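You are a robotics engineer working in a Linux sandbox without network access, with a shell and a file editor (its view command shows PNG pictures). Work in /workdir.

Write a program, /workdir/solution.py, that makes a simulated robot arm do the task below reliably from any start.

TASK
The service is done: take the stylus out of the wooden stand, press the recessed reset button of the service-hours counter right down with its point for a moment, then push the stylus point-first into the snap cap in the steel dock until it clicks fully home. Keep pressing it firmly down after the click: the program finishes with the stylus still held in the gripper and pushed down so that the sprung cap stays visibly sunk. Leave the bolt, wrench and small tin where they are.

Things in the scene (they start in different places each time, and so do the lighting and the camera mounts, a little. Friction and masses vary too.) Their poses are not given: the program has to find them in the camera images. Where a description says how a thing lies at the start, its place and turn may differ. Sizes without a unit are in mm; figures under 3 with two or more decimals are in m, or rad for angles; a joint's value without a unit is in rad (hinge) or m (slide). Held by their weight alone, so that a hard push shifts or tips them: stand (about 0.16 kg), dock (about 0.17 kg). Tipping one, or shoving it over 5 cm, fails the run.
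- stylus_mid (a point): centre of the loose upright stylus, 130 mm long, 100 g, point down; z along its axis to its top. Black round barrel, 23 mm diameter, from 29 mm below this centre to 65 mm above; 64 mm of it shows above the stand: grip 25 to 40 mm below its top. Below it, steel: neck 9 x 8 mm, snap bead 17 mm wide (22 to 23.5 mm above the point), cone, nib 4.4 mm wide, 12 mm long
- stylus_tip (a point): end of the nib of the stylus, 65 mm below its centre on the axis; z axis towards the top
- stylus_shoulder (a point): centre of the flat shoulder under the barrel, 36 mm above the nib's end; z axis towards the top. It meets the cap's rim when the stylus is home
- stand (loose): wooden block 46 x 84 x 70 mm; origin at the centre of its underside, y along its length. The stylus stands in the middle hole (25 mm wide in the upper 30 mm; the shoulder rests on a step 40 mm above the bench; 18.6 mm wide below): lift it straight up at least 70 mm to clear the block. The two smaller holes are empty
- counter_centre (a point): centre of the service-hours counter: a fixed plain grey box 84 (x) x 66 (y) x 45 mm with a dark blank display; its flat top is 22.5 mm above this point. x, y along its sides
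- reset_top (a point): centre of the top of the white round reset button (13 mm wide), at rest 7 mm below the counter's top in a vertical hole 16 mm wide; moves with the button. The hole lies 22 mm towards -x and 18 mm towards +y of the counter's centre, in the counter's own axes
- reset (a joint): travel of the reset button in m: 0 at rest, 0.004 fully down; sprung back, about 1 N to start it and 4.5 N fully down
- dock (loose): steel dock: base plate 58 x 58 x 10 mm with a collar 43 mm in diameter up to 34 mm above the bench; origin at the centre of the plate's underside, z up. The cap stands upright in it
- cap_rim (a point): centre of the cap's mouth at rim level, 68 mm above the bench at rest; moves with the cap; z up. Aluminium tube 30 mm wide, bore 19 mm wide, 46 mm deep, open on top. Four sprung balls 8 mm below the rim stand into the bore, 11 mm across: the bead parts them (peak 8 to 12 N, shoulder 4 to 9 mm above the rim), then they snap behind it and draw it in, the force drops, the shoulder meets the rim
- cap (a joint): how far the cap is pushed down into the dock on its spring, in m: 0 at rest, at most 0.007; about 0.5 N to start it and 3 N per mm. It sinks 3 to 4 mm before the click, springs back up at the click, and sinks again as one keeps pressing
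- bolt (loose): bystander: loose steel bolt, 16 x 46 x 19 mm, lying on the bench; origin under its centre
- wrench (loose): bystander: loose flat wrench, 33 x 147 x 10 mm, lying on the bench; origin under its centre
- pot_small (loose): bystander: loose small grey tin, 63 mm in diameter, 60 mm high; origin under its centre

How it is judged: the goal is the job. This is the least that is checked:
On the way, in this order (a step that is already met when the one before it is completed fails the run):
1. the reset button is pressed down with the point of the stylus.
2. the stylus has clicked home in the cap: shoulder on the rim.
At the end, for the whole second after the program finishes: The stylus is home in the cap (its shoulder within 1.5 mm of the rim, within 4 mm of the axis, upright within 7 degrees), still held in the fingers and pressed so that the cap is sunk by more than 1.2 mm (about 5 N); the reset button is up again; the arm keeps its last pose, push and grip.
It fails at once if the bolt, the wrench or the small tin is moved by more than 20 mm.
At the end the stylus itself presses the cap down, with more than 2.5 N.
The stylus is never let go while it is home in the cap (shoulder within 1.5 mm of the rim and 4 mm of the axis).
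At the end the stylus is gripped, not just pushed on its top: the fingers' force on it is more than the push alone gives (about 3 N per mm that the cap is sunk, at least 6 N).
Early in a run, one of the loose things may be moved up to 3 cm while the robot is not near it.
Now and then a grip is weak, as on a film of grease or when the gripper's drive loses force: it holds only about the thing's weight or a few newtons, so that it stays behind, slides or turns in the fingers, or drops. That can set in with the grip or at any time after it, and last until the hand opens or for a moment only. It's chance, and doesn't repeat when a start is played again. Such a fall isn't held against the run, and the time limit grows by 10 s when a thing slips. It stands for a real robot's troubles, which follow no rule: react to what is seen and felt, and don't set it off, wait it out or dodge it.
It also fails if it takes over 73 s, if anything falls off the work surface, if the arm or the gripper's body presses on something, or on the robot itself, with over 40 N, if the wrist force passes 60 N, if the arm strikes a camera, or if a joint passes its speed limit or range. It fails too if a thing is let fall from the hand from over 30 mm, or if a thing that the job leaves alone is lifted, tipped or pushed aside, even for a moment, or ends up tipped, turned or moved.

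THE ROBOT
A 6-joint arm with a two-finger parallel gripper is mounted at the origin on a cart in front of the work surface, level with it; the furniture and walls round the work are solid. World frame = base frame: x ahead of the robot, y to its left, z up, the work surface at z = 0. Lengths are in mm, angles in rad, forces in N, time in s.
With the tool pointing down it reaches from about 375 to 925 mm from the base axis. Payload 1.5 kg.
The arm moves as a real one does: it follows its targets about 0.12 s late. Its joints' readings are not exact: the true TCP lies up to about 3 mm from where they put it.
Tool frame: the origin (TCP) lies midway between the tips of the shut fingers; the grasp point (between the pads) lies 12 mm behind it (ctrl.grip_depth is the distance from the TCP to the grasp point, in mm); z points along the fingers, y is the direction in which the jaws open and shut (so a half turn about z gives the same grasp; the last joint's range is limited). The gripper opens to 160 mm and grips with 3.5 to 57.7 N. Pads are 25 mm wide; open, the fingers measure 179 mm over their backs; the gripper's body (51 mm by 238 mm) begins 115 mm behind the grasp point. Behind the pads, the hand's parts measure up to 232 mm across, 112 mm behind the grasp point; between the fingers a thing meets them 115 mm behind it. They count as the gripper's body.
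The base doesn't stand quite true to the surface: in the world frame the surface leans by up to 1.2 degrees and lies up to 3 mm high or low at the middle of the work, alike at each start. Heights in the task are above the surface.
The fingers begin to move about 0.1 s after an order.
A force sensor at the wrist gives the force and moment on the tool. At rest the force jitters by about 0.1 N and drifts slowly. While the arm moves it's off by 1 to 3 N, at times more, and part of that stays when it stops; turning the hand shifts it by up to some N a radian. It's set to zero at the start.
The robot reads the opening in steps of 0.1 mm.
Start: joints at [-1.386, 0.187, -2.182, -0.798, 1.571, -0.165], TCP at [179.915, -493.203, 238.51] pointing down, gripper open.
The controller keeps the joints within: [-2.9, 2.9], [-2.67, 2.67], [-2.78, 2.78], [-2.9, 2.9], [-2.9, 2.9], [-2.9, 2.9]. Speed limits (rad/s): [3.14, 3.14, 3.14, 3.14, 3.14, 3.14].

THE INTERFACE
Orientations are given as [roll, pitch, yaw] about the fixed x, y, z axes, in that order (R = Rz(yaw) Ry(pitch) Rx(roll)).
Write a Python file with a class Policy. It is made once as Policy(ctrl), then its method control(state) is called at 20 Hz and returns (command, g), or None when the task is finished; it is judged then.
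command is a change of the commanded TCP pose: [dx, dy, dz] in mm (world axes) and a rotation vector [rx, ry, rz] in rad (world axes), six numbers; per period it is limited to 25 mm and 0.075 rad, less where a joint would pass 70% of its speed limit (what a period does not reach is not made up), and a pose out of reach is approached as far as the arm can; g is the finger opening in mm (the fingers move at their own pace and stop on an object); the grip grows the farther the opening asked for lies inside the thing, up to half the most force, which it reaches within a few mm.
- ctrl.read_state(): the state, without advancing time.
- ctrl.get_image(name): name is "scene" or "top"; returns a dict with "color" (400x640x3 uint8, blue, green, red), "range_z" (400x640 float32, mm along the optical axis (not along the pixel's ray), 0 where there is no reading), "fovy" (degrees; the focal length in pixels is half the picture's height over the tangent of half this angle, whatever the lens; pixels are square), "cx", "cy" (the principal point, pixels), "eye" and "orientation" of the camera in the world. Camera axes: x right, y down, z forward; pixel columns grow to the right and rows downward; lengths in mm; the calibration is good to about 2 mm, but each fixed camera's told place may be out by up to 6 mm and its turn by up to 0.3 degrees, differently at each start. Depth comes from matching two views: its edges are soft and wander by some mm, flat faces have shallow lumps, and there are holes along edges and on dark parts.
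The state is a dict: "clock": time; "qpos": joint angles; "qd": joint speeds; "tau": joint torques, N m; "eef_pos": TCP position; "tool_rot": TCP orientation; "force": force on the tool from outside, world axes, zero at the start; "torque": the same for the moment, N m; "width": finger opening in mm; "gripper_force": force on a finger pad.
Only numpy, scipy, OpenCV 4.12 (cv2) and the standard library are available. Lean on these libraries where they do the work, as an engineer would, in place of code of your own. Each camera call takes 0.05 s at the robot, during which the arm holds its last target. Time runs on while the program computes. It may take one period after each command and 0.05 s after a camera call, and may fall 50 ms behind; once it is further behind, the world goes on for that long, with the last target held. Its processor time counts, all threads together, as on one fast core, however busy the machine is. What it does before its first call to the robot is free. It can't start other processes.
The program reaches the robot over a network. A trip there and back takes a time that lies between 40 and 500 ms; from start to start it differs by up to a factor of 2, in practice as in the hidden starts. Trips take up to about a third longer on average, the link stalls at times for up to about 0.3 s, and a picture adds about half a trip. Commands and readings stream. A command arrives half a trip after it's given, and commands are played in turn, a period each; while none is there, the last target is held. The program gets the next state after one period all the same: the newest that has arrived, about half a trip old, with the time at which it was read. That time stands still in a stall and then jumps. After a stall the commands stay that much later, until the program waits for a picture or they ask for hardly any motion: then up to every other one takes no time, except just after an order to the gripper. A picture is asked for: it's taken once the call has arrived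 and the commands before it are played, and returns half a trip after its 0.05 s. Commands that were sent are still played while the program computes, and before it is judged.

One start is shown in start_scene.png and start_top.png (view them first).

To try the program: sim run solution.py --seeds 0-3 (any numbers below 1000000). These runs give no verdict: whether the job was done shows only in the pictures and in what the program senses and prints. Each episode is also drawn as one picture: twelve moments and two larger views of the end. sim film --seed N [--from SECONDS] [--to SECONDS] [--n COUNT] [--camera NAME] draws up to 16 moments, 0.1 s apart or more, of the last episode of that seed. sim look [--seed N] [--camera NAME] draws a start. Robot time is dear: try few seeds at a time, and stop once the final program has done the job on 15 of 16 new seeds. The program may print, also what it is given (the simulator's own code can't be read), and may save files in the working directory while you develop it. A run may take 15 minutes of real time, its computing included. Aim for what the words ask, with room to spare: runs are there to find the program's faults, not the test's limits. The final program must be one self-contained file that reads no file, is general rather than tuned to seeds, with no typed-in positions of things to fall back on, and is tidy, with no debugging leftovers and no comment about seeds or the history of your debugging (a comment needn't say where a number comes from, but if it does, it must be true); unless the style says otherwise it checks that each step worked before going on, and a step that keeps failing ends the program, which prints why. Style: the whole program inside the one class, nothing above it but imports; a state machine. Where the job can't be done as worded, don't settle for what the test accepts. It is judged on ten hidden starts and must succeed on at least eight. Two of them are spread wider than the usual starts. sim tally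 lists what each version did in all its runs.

View /workdir/start_scene.png

View /workdir/start_top.png

```bash
cd /workdir; ls -la; sim --help; sim run --help; sim film --help; sim look --help; nproc; python3 -c "import matplotlib; print(matplotlib.__version__)"
```

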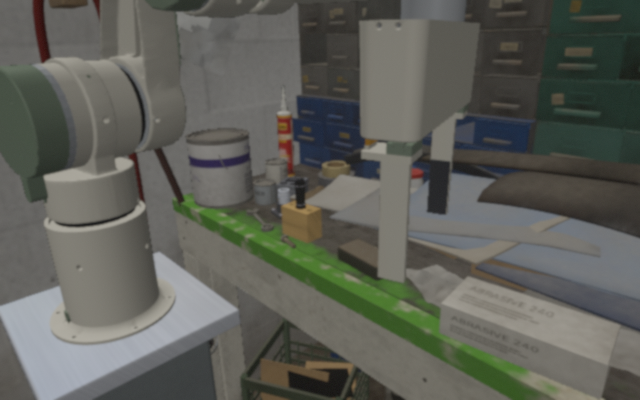

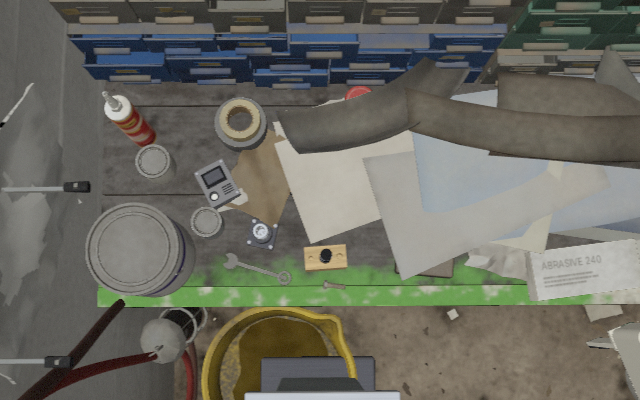

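```text
total 684
drwxr-xr-x  3 agent agent   4096 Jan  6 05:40 .
drwxr-xr-x 23 root  root    4096 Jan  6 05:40 ..
drwxr-xr-x  2 agent agent   4096 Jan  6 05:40 pics
-rw-r--r--  1 agent agent 293550 Jan  1  1970 start_scene.png
-rw-r--r--  1 agent agent 392551 Jan  1  1970 start_top.png
usage: sim [-h] {run,look,film,tally} ...

positional arguments:
  {run,look,film,tally}

options:
  -h, --help            show this help message and exit
usage: sim run [-h] [--seeds SEEDS] [--film] program

positional arguments:
  program

options:
  -h, --help     show this help message and exit
  --seeds SEEDS
  --film
usage: sim film [-h] [--seed SEED] [--from START] [--to STOP] [--n N]
                [--camera CAMERA]

options:
  -h, --help       show this help message and exit
  --seed SEED
  --from START
  --to STOP
  --n N
  --camera CAMERA
usage: sim look [-h] [--seed SEED] [--camera CAMERA]

options:
  -h, --help       show this help message and exit
  --seed SEED
  --camera CAMERA
4
Traceback (most recent call last):
  File "<string>", line 1, in <module>
    import matplotlib; print(matplotlib.__version__)
    ^^^^^^^^^^^^^^^^^
ModuleNotFoundError: No module named 'matplotlib'
```

```bash
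cd /workdir; for s in 1 2 3 4; do sim look --seed $s; done; ls pics; sim tally
```

```bash
cd /workdir; mkdir -p data; cat > grab.py <<'E'
import numpy as np, pickle, time
class Policy:
    def __init__(s, ctrl):
        s.c=ctrl; s.n=0
        print([a for a in dir(ctrl) if not a.startswith('_')], ctrl.grip_depth)
    def control(s, st):
        print(st)
        ims=[]
        for n in ['top','top','top','scene','scene']:
            ims.append(s.c.get_image(n)); print(s.c.read_state()['clock'])
        for i in (0,3): print({k:v for k,v in ims[i].items() if k not in('color','range_z')})
        pickle.dump(ims,open('/workdir/data/g_%d.pkl'%(int(ims[0]['color'].sum())%100000),'wb'))
        return None
E
time sim run grab.py --seeds 0-3; ls data
```

```text
picture: /workdir/pics/look_1.png
picture: /workdir/pics/look_2.png
picture: /workdir/pics/look_3.png
picture: /workdir/pics/look_4.png
look_1.png
look_2.png
look_3.png
look_4.png
no runs yet
```

```text
seed 0: ran (2.28 s)
  peaks (forces smoothed over 0.04 s; joint_speed as a share of its limit): {'wrist_N': 0.03, 'joint_speed': 0.0}
  printed:
    ['MotionError', 'get_image', 'grip_depth', 'read_state'] 11.5
    {'clock': 0.0, 'qpos': array([-1.38623714,  0.19263853, -2.1815735 , -0.79199463,  1.57086177,
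           -0.16520484]), 'qd': array([ 4.41321990e-04, -3.47110912e-04, -5.76760784e-04,  8.19263915e-05,
           -8.73771703e-04,  1.52645833e-04]), 'tau': array([ 1.22042451e-01, -3.27615482e+01,  2.12620888e+01, -4.92705054e+00,
           -7.37967183e-03,  1.45193774e-04]), 'eef_pos': array([ 179.51039114, -491.04800587,  234.39506639]), 'tool_rot': array([-3.13964978,  0.01125479, -1.22102174]), 'force': array([0., 0., 0.]), 'torque': array([-7.85358480e-05, -1.10502447e-03,  6.68440795e-04]), 'gripper_force': 0.0, 'width': 160.00799999999998}
    0.1417
    0.375
    0.55
    0.7167
    0.925
    {'fovy': 33.96179045220831, 'cx': 316.0148742349107, 'cy': 205.44006992449852, 'eye': array([ 326.4678985 ,   57.22405217, 1370.91196672]), 'orientation': array([-2.99174936, -0.01984143, -1.56825267])}
    {'fovy': 48.376748802664366, 'cx': 327.77864271883544, 'cy': 191.33551197100942, 'eye': array([-176.40058553, -752.35296152,  431.45848501]), 'orientation': array([-1.91259457,  0.01275125, -0.73501514])}
seed 1: ran (2.14 s)
  peaks (forces smoothed over 0.04 s; joint_speed as a share of its limit): {'wrist_N': 0.03, 'joint_speed': 0.0}
  printed:
    ['MotionError', 'get_image', 'grip_depth', 'read_state'] 11.5
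    {'clock': 0.0, 'qpos': array([-1.38623482,  0.19264065, -2.18157673, -0.79199694,  1.57086242,
           -0.16519871]), 'qd': array([-0.00023678,  0.0001309 , -0.00043213,  0.00044923,  0.00101317,
            0.00100825]), 'tau': array([ 1.22875881e-01, -3.27665879e+01,  2.12639910e+01, -4.92647978e+00,
           -3.13269788e-03,  2.18686941e-03]), 'eef_pos': array([ 179.51147607, -491.04632048,  234.39303291]), 'tool_rot': array([-3.1396487 ,  0.01125771, -1.22102555]), 'force': array([0., 0., 0.]), 'torque': array([0.01280786, 0.00853808, 0.00482614]), 'gripper_force': 0.0, 'width': 160.00799999999998}
    0.125
    0.3
    0.475
    0.65
    0.8083
    {'fovy': 33.96179045220831, 'cx': 316.0148742349107, 'cy': 205.44006992449852, 'eye': array([ 326.28029548,   46.45545959, 1366.6171862 ]), 'orientation': array([-3.01585585, -0.02199114, -1.59010226])}
    {'fovy': 48.376748802664366, 'cx': 327.77864271883544, 'cy': 191.33551197100942, 'eye': array([-160.25067666, -733.92241599,  433.9336803 ]), 'orientation': array([-1.91453342, -0.01475698, -0.73352316])}
seed 2: ran (2.23 s)
  peaks (forces smoothed over 0.04 s; joint_speed as a share of its limit): {'wrist_N': 0.03, 'joint_speed': 0.0}
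  printed:
    ['MotionError', 'get_image', 'grip_depth', 'read_state'] 11.5
    {'clock': 0.0, 'qpos': array([-1.3862317 ,  0.19264073, -2.18157524, -0.79199485,  1.5708599 ,
           -0.16519685]), 'qd': array([-0.00035906, -0.00048133,  0.0010288 ,  0.00084384,  0.00053803,
           -0.00056839]), 'tau': array([ 1.22056258e-01, -3.27699757e+01,  2.12619386e+01, -4.92712716e+00,
           -7.03093829e-03, -4.16057030e-03]), 'eef_pos': array([ 179.51235983, -491.04606796,  234.39321558]), 'tool_rot': array([-3.1396511 ,  0.0112588 , -1.22102429]), 'force': array([0., 0., 0.]), 'torque': array([-0.00019662,  0.0018607 ,  0.00140314]), 'gripper_force': 0.0, 'width': 160.00799999999998}
    0.225
    0.4
    0.5667
    0.7333
    0.8917
    {'fovy': 33.96179045220831, 'cx': 316.0148742349107, 'cy': 205.44006992449852, 'eye': array([ 312.31428115,   39.4440344 , 1395.50121427]), 'orientation': array([-2.99523664, -0.01065618, -1.60001863])}
    {'fovy': 48.376748802664366, 'cx': 327.77864271883544, 'cy': 191.33551197100942, 'eye': array([-181.1361965 , -752.50055576,  440.01589707]), 'orientation': array([-1.92171162, -0.02175221, -0.72949469])}
seed 3: ran (2.11 s)
  peaks (forces smoothed over 0.04 s; joint_speed as a share of its limit): {'wrist_N': 0.03, 'joint_speed': 0.0}
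  printed:
    ['MotionError', 'get_image', 'grip_depth', 'read_state'] 11.5
    {'clock': 0.0, 'qpos': array([-1.38623395,  0.19264032, -2.18157755, -0.79199511,  1.57086554,
           -0.16519993]), 'qd': array([-0.00052055,  0.00044799,  0.00051254,  0.00103903, -0.00024985,
           -0.00033811]), 'tau': array([ 1.18839557e-01, -3.27756675e+01,  2.12610728e+01, -4.92281537e+00,
           -5.21733378e-03, -1.94327153e-03]), 'eef_pos': array([ 179.51258343, -491.04512281,  234.39247667]), 'tool_rot': array([-3.13964523,  0.01125948, -1.22102345]), 'force': array([0., 0., 0.]), 'torque': array([-0.01008292,  0.00157926,  0.00768646]), 'gripper_force': 0.0, 'width': 160.00799999999998}
    0.125
    0.2917
    0.45
    0.6083
    0.775
    {'fovy': 33.96179045220831, 'cx': 316.0148742349107, 'cy': 205.44006992449852, 'eye': array([ 327.60592236,   38.92877781, 1390.55231339]), 'orientation': array([-3.00871862, -0.01344056, -1.58326044])}
    {'fovy': 48.376748802664366, 'cx': 327.77864271883544, 'cy': 191.33551197100942, 'eye': array([-171.61781578, -740.74980233,  444.15032428]), 'orientation': array([-1.91477574, -0.04328871, -0.70439706])}
4 run
g_17153.pkl
g_73302.pkl
g_76550.pkl
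g_81443.pkl

real	0m11.550s
user	0m0.039s
sys	0m0.004s
```

View /workdir/pics/look_1.png

```bash
cd /workdir; ls -lt data; cat > v1.py <<'E'
import pickle,glob,cv2,numpy as np
from scipy.spatial.transform import Rotation as Ro
def cloud(im):
    f=200/np.tan(np.radians(im['fovy'])/2); v,u=np.mgrid[:400,:640]; z=im['range_z']
    P=np.stack([(u-im['cx'])/f*z,(v-im['cy'])/f*z,z],-1)@Ro.from_euler('xyz',im['orientation']).as_matrix().T+im['eye']
    P[z==0]=np.nan
    return P
if __name__=='__main__':
  rows=[]
  for fn in sorted(glob.glob('data/g_*')):
    ims=pickle.load(open(fn,'rb')); im=ims[0]; print(fn,im['eye'])
    P=cloud(im); h=cv2.applyColorMap(np.clip(np.nan_to_num(P[...,2]+15)*2,0,255).astype('u1'),cv2.COLORMAP_TURBO); h[np.isnan(P[...,2])]=0
    sl=np.s_[130:310,150:400]
    rows.append(np.hstack([cv2.resize(im['color'][sl],None,fx=4,fy=4,interpolation=cv2.INTER_CUBIC),cv2.resize(h[sl],None,fx=4,fy=4,interpolation=cv2.INTER_NEAREST)]))
    d=ims[0]['range_z']-ims[1]['range_z']; print(np.percentile(abs(d),[50,75,90]), (ims[0]['color'].astype(float)-ims[1]['color']).std())
  cv2.imwrite('a.png',np.vstack(rows[:2]));cv2.imwrite('b.png',np.vstack(rows[2:]))
E
python3 v1.py
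```

View /workdir/a.png

View /workdir/b.png

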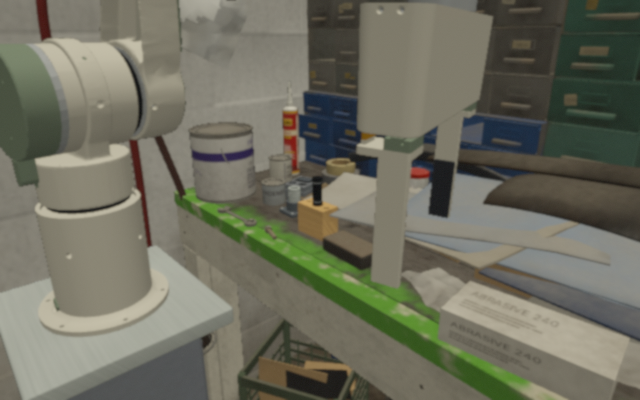

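```text
total 35008
-rw-r--r-- 1 agent agent 8961468 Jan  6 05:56 g_73302.pkl
-rw-r--r-- 1 agent agent 8961468 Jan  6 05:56 g_76550.pkl
-rw-r--r-- 1 agent agent 8961468 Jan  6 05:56 g_81443.pkl
-rw-r--r-- 1 agent agent 8961468 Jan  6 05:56 g_17153.pkl
data/g_17153.pkl [ 327.60592236   38.92877781 1390.55231339]
[ 3.70684814  7.28417969 14.61503906] 2.688272781476569
data/g_73302.pkl [ 326.4678985    57.22405217 1370.91196672]
[ 3.61865234  7.07315063 14.00418701] 2.590380086872282
data/g_76550.pkl [ 312.31428115   39.4440344  1395.50121427]
[ 3.67596436  7.18313599 14.01444092] 2.76672266990971
data/g_81443.pkl [ 326.28029548   46.45545959 1366.6171862 ]
[ 3.68609619  7.26208496 14.51711426] 2.727438024346164
```

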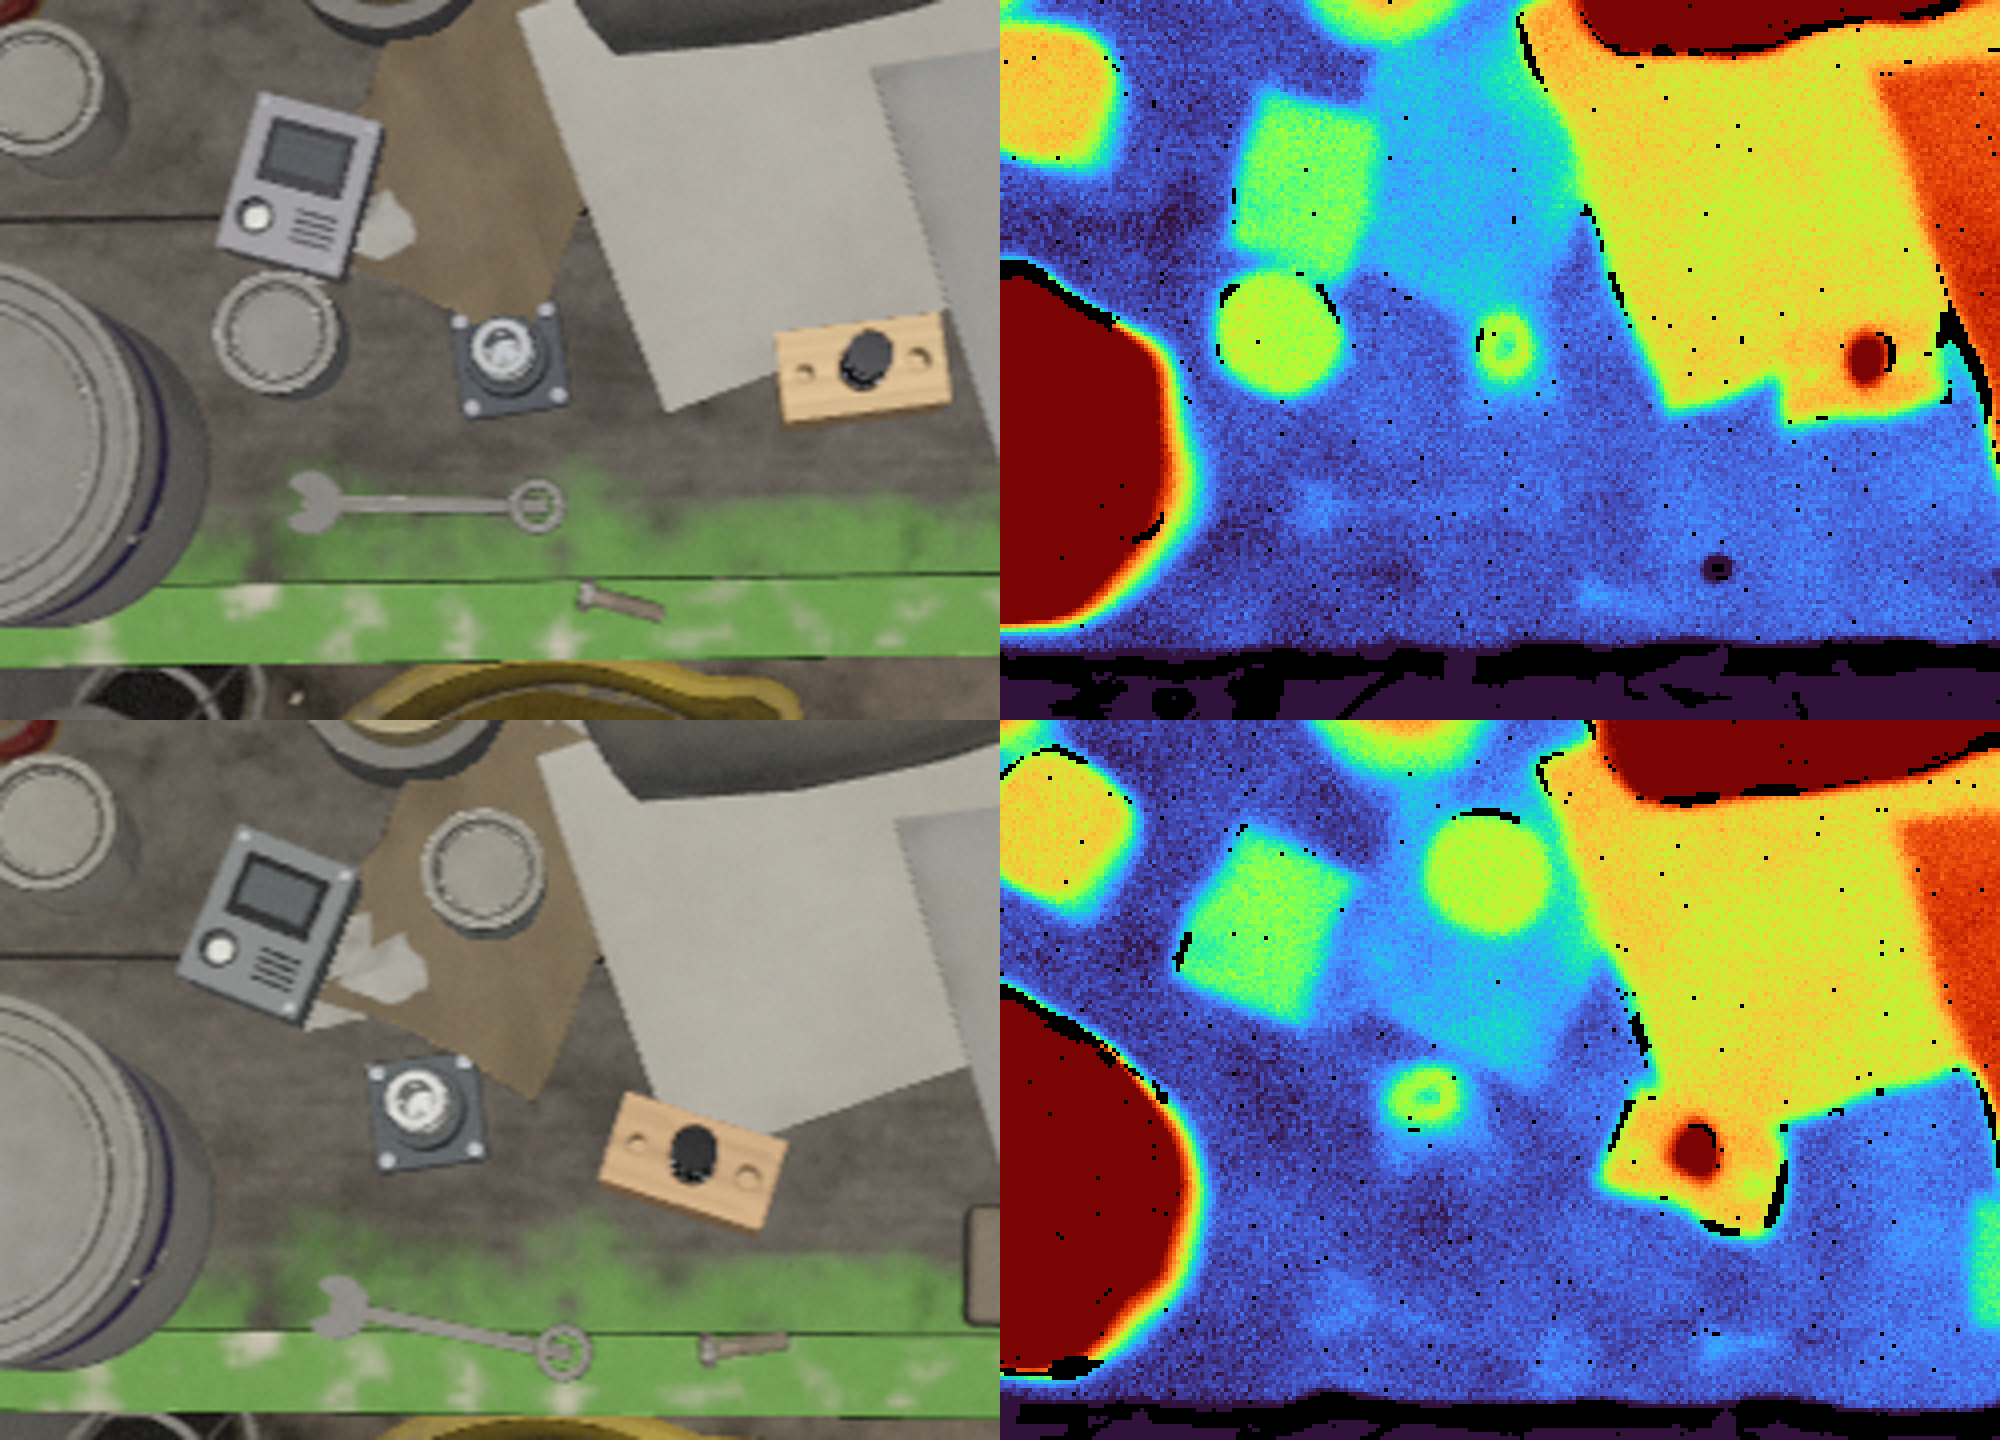

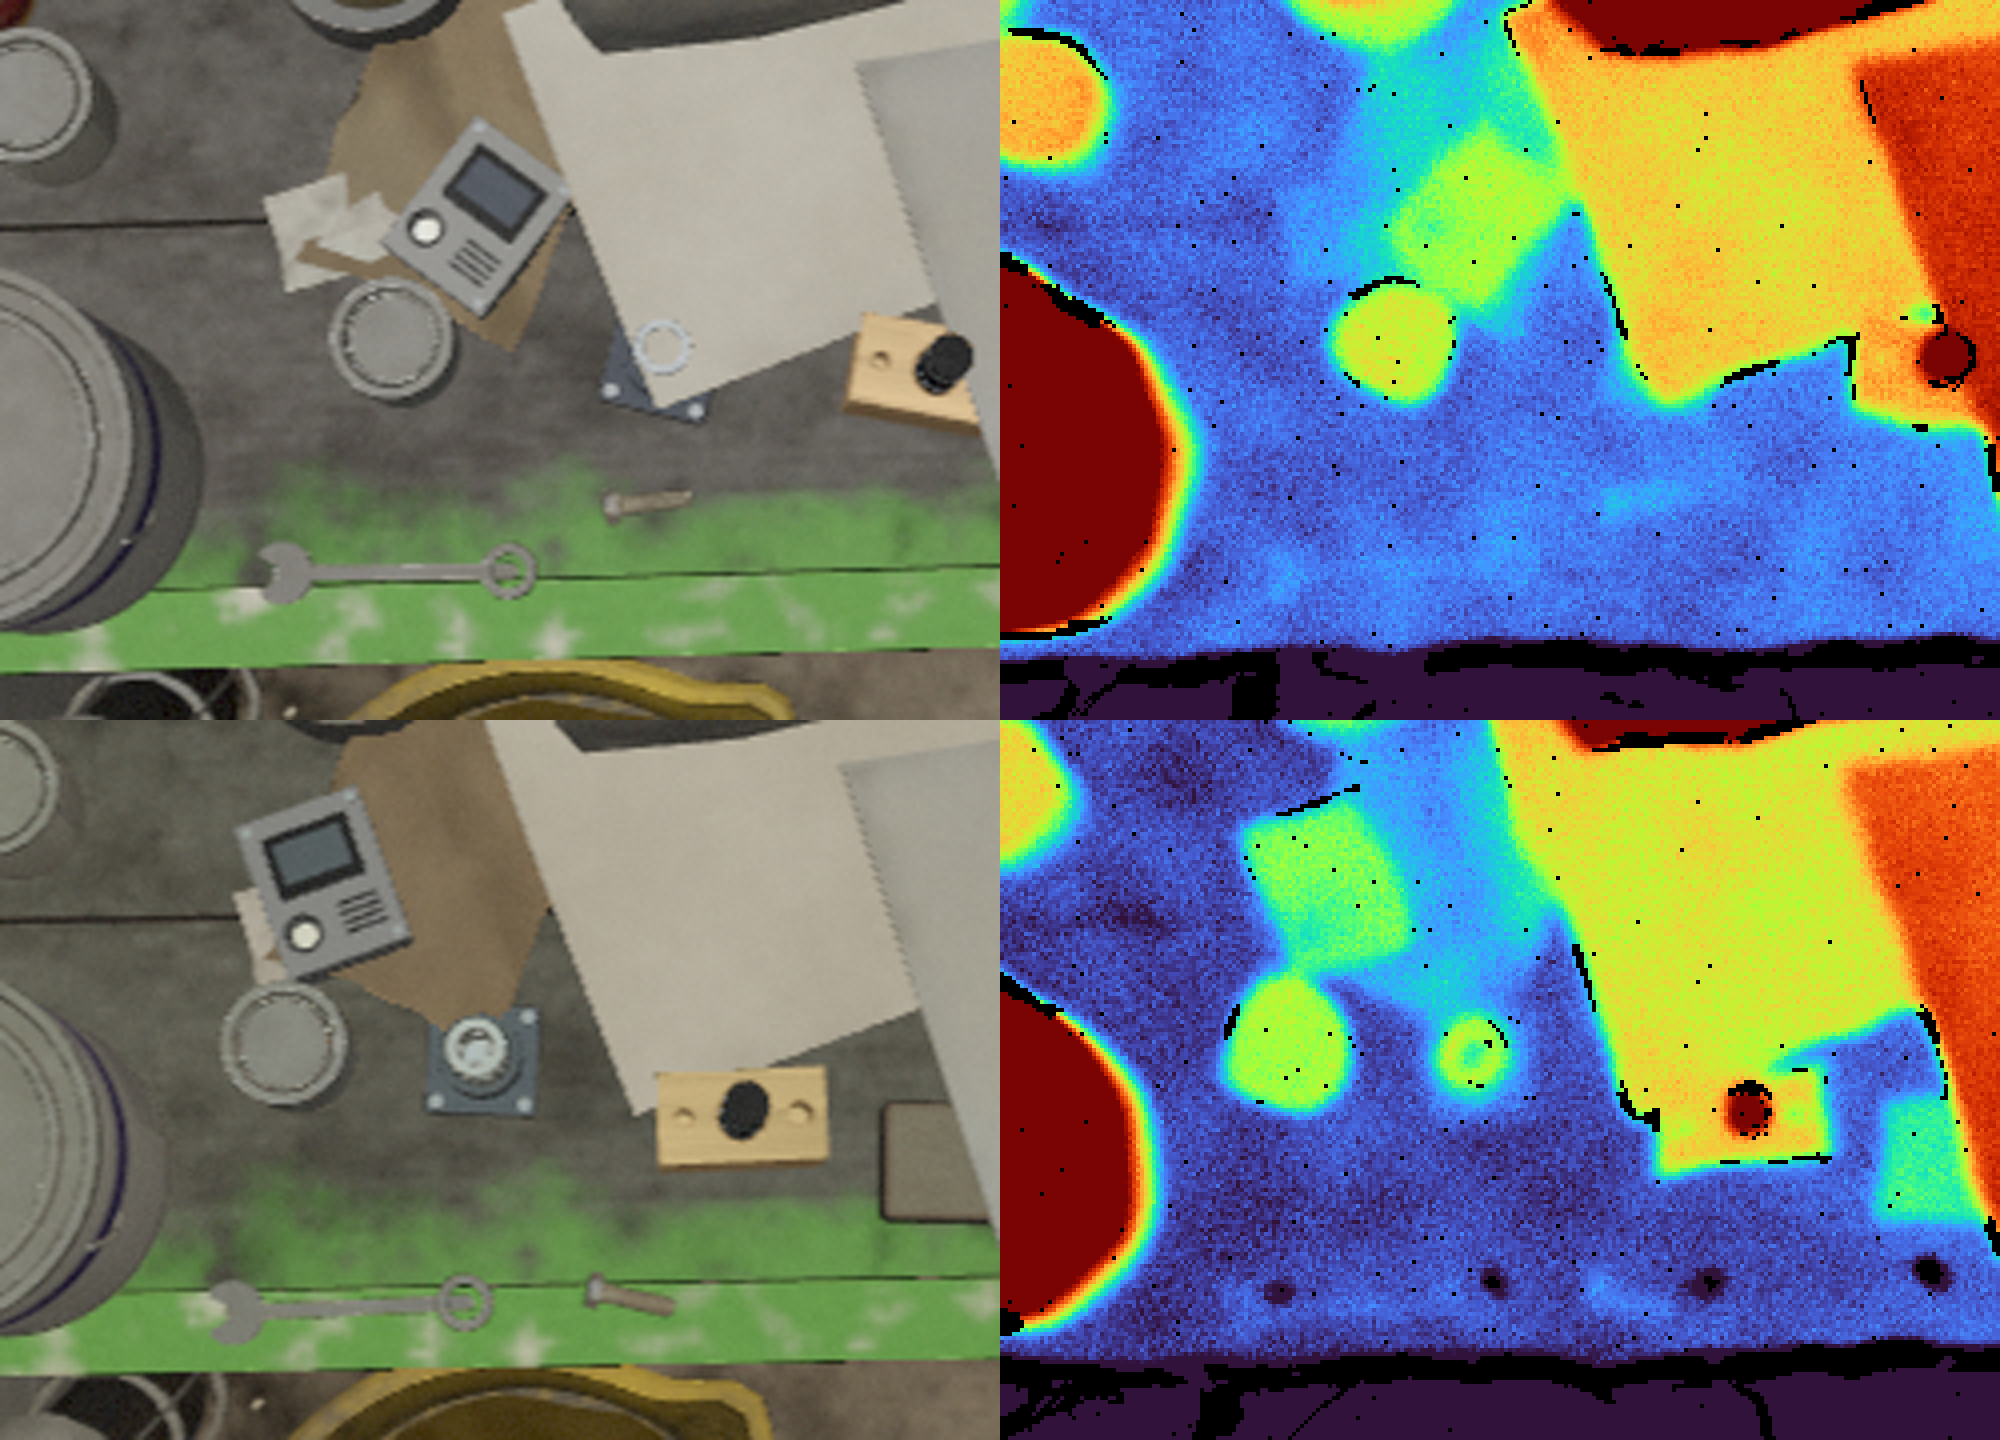

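```bash
cd /workdir; mkdir -p looks; time (for s in $(seq 10 57); do p=$(sim look --seed $s --camera top | awk '{print $2}'); mv $p looks/top_$s.png; done); python3 -c "
import cv2,numpy as np
I=[cv2.imread('looks/top_%d.png'%s) for s in range(10,58)];print(I[0].shape)
I=[cv2.putText(cv2.resize(i[125:305,150:400],None,fx=2,fy=2,interpolation=cv2.INTER_CUBIC),str(10+k),(5,20),0,.7,(0,255,255),2) for k,i in enumerate(I)]
for n in range(3): cv2.imwrite('m%d.png'%n,np.vstack([np.hstack(I[n*16+r*4:n*16+r*4+4]) for r in range(4)]))
"
```

View /workdir/m0.png

View /workdir/m1.png

View /workdir/m2.png

```text
(400, 640, 3)

real	3m24.645s
user	0m2.107s
sys	0m0.708s
```

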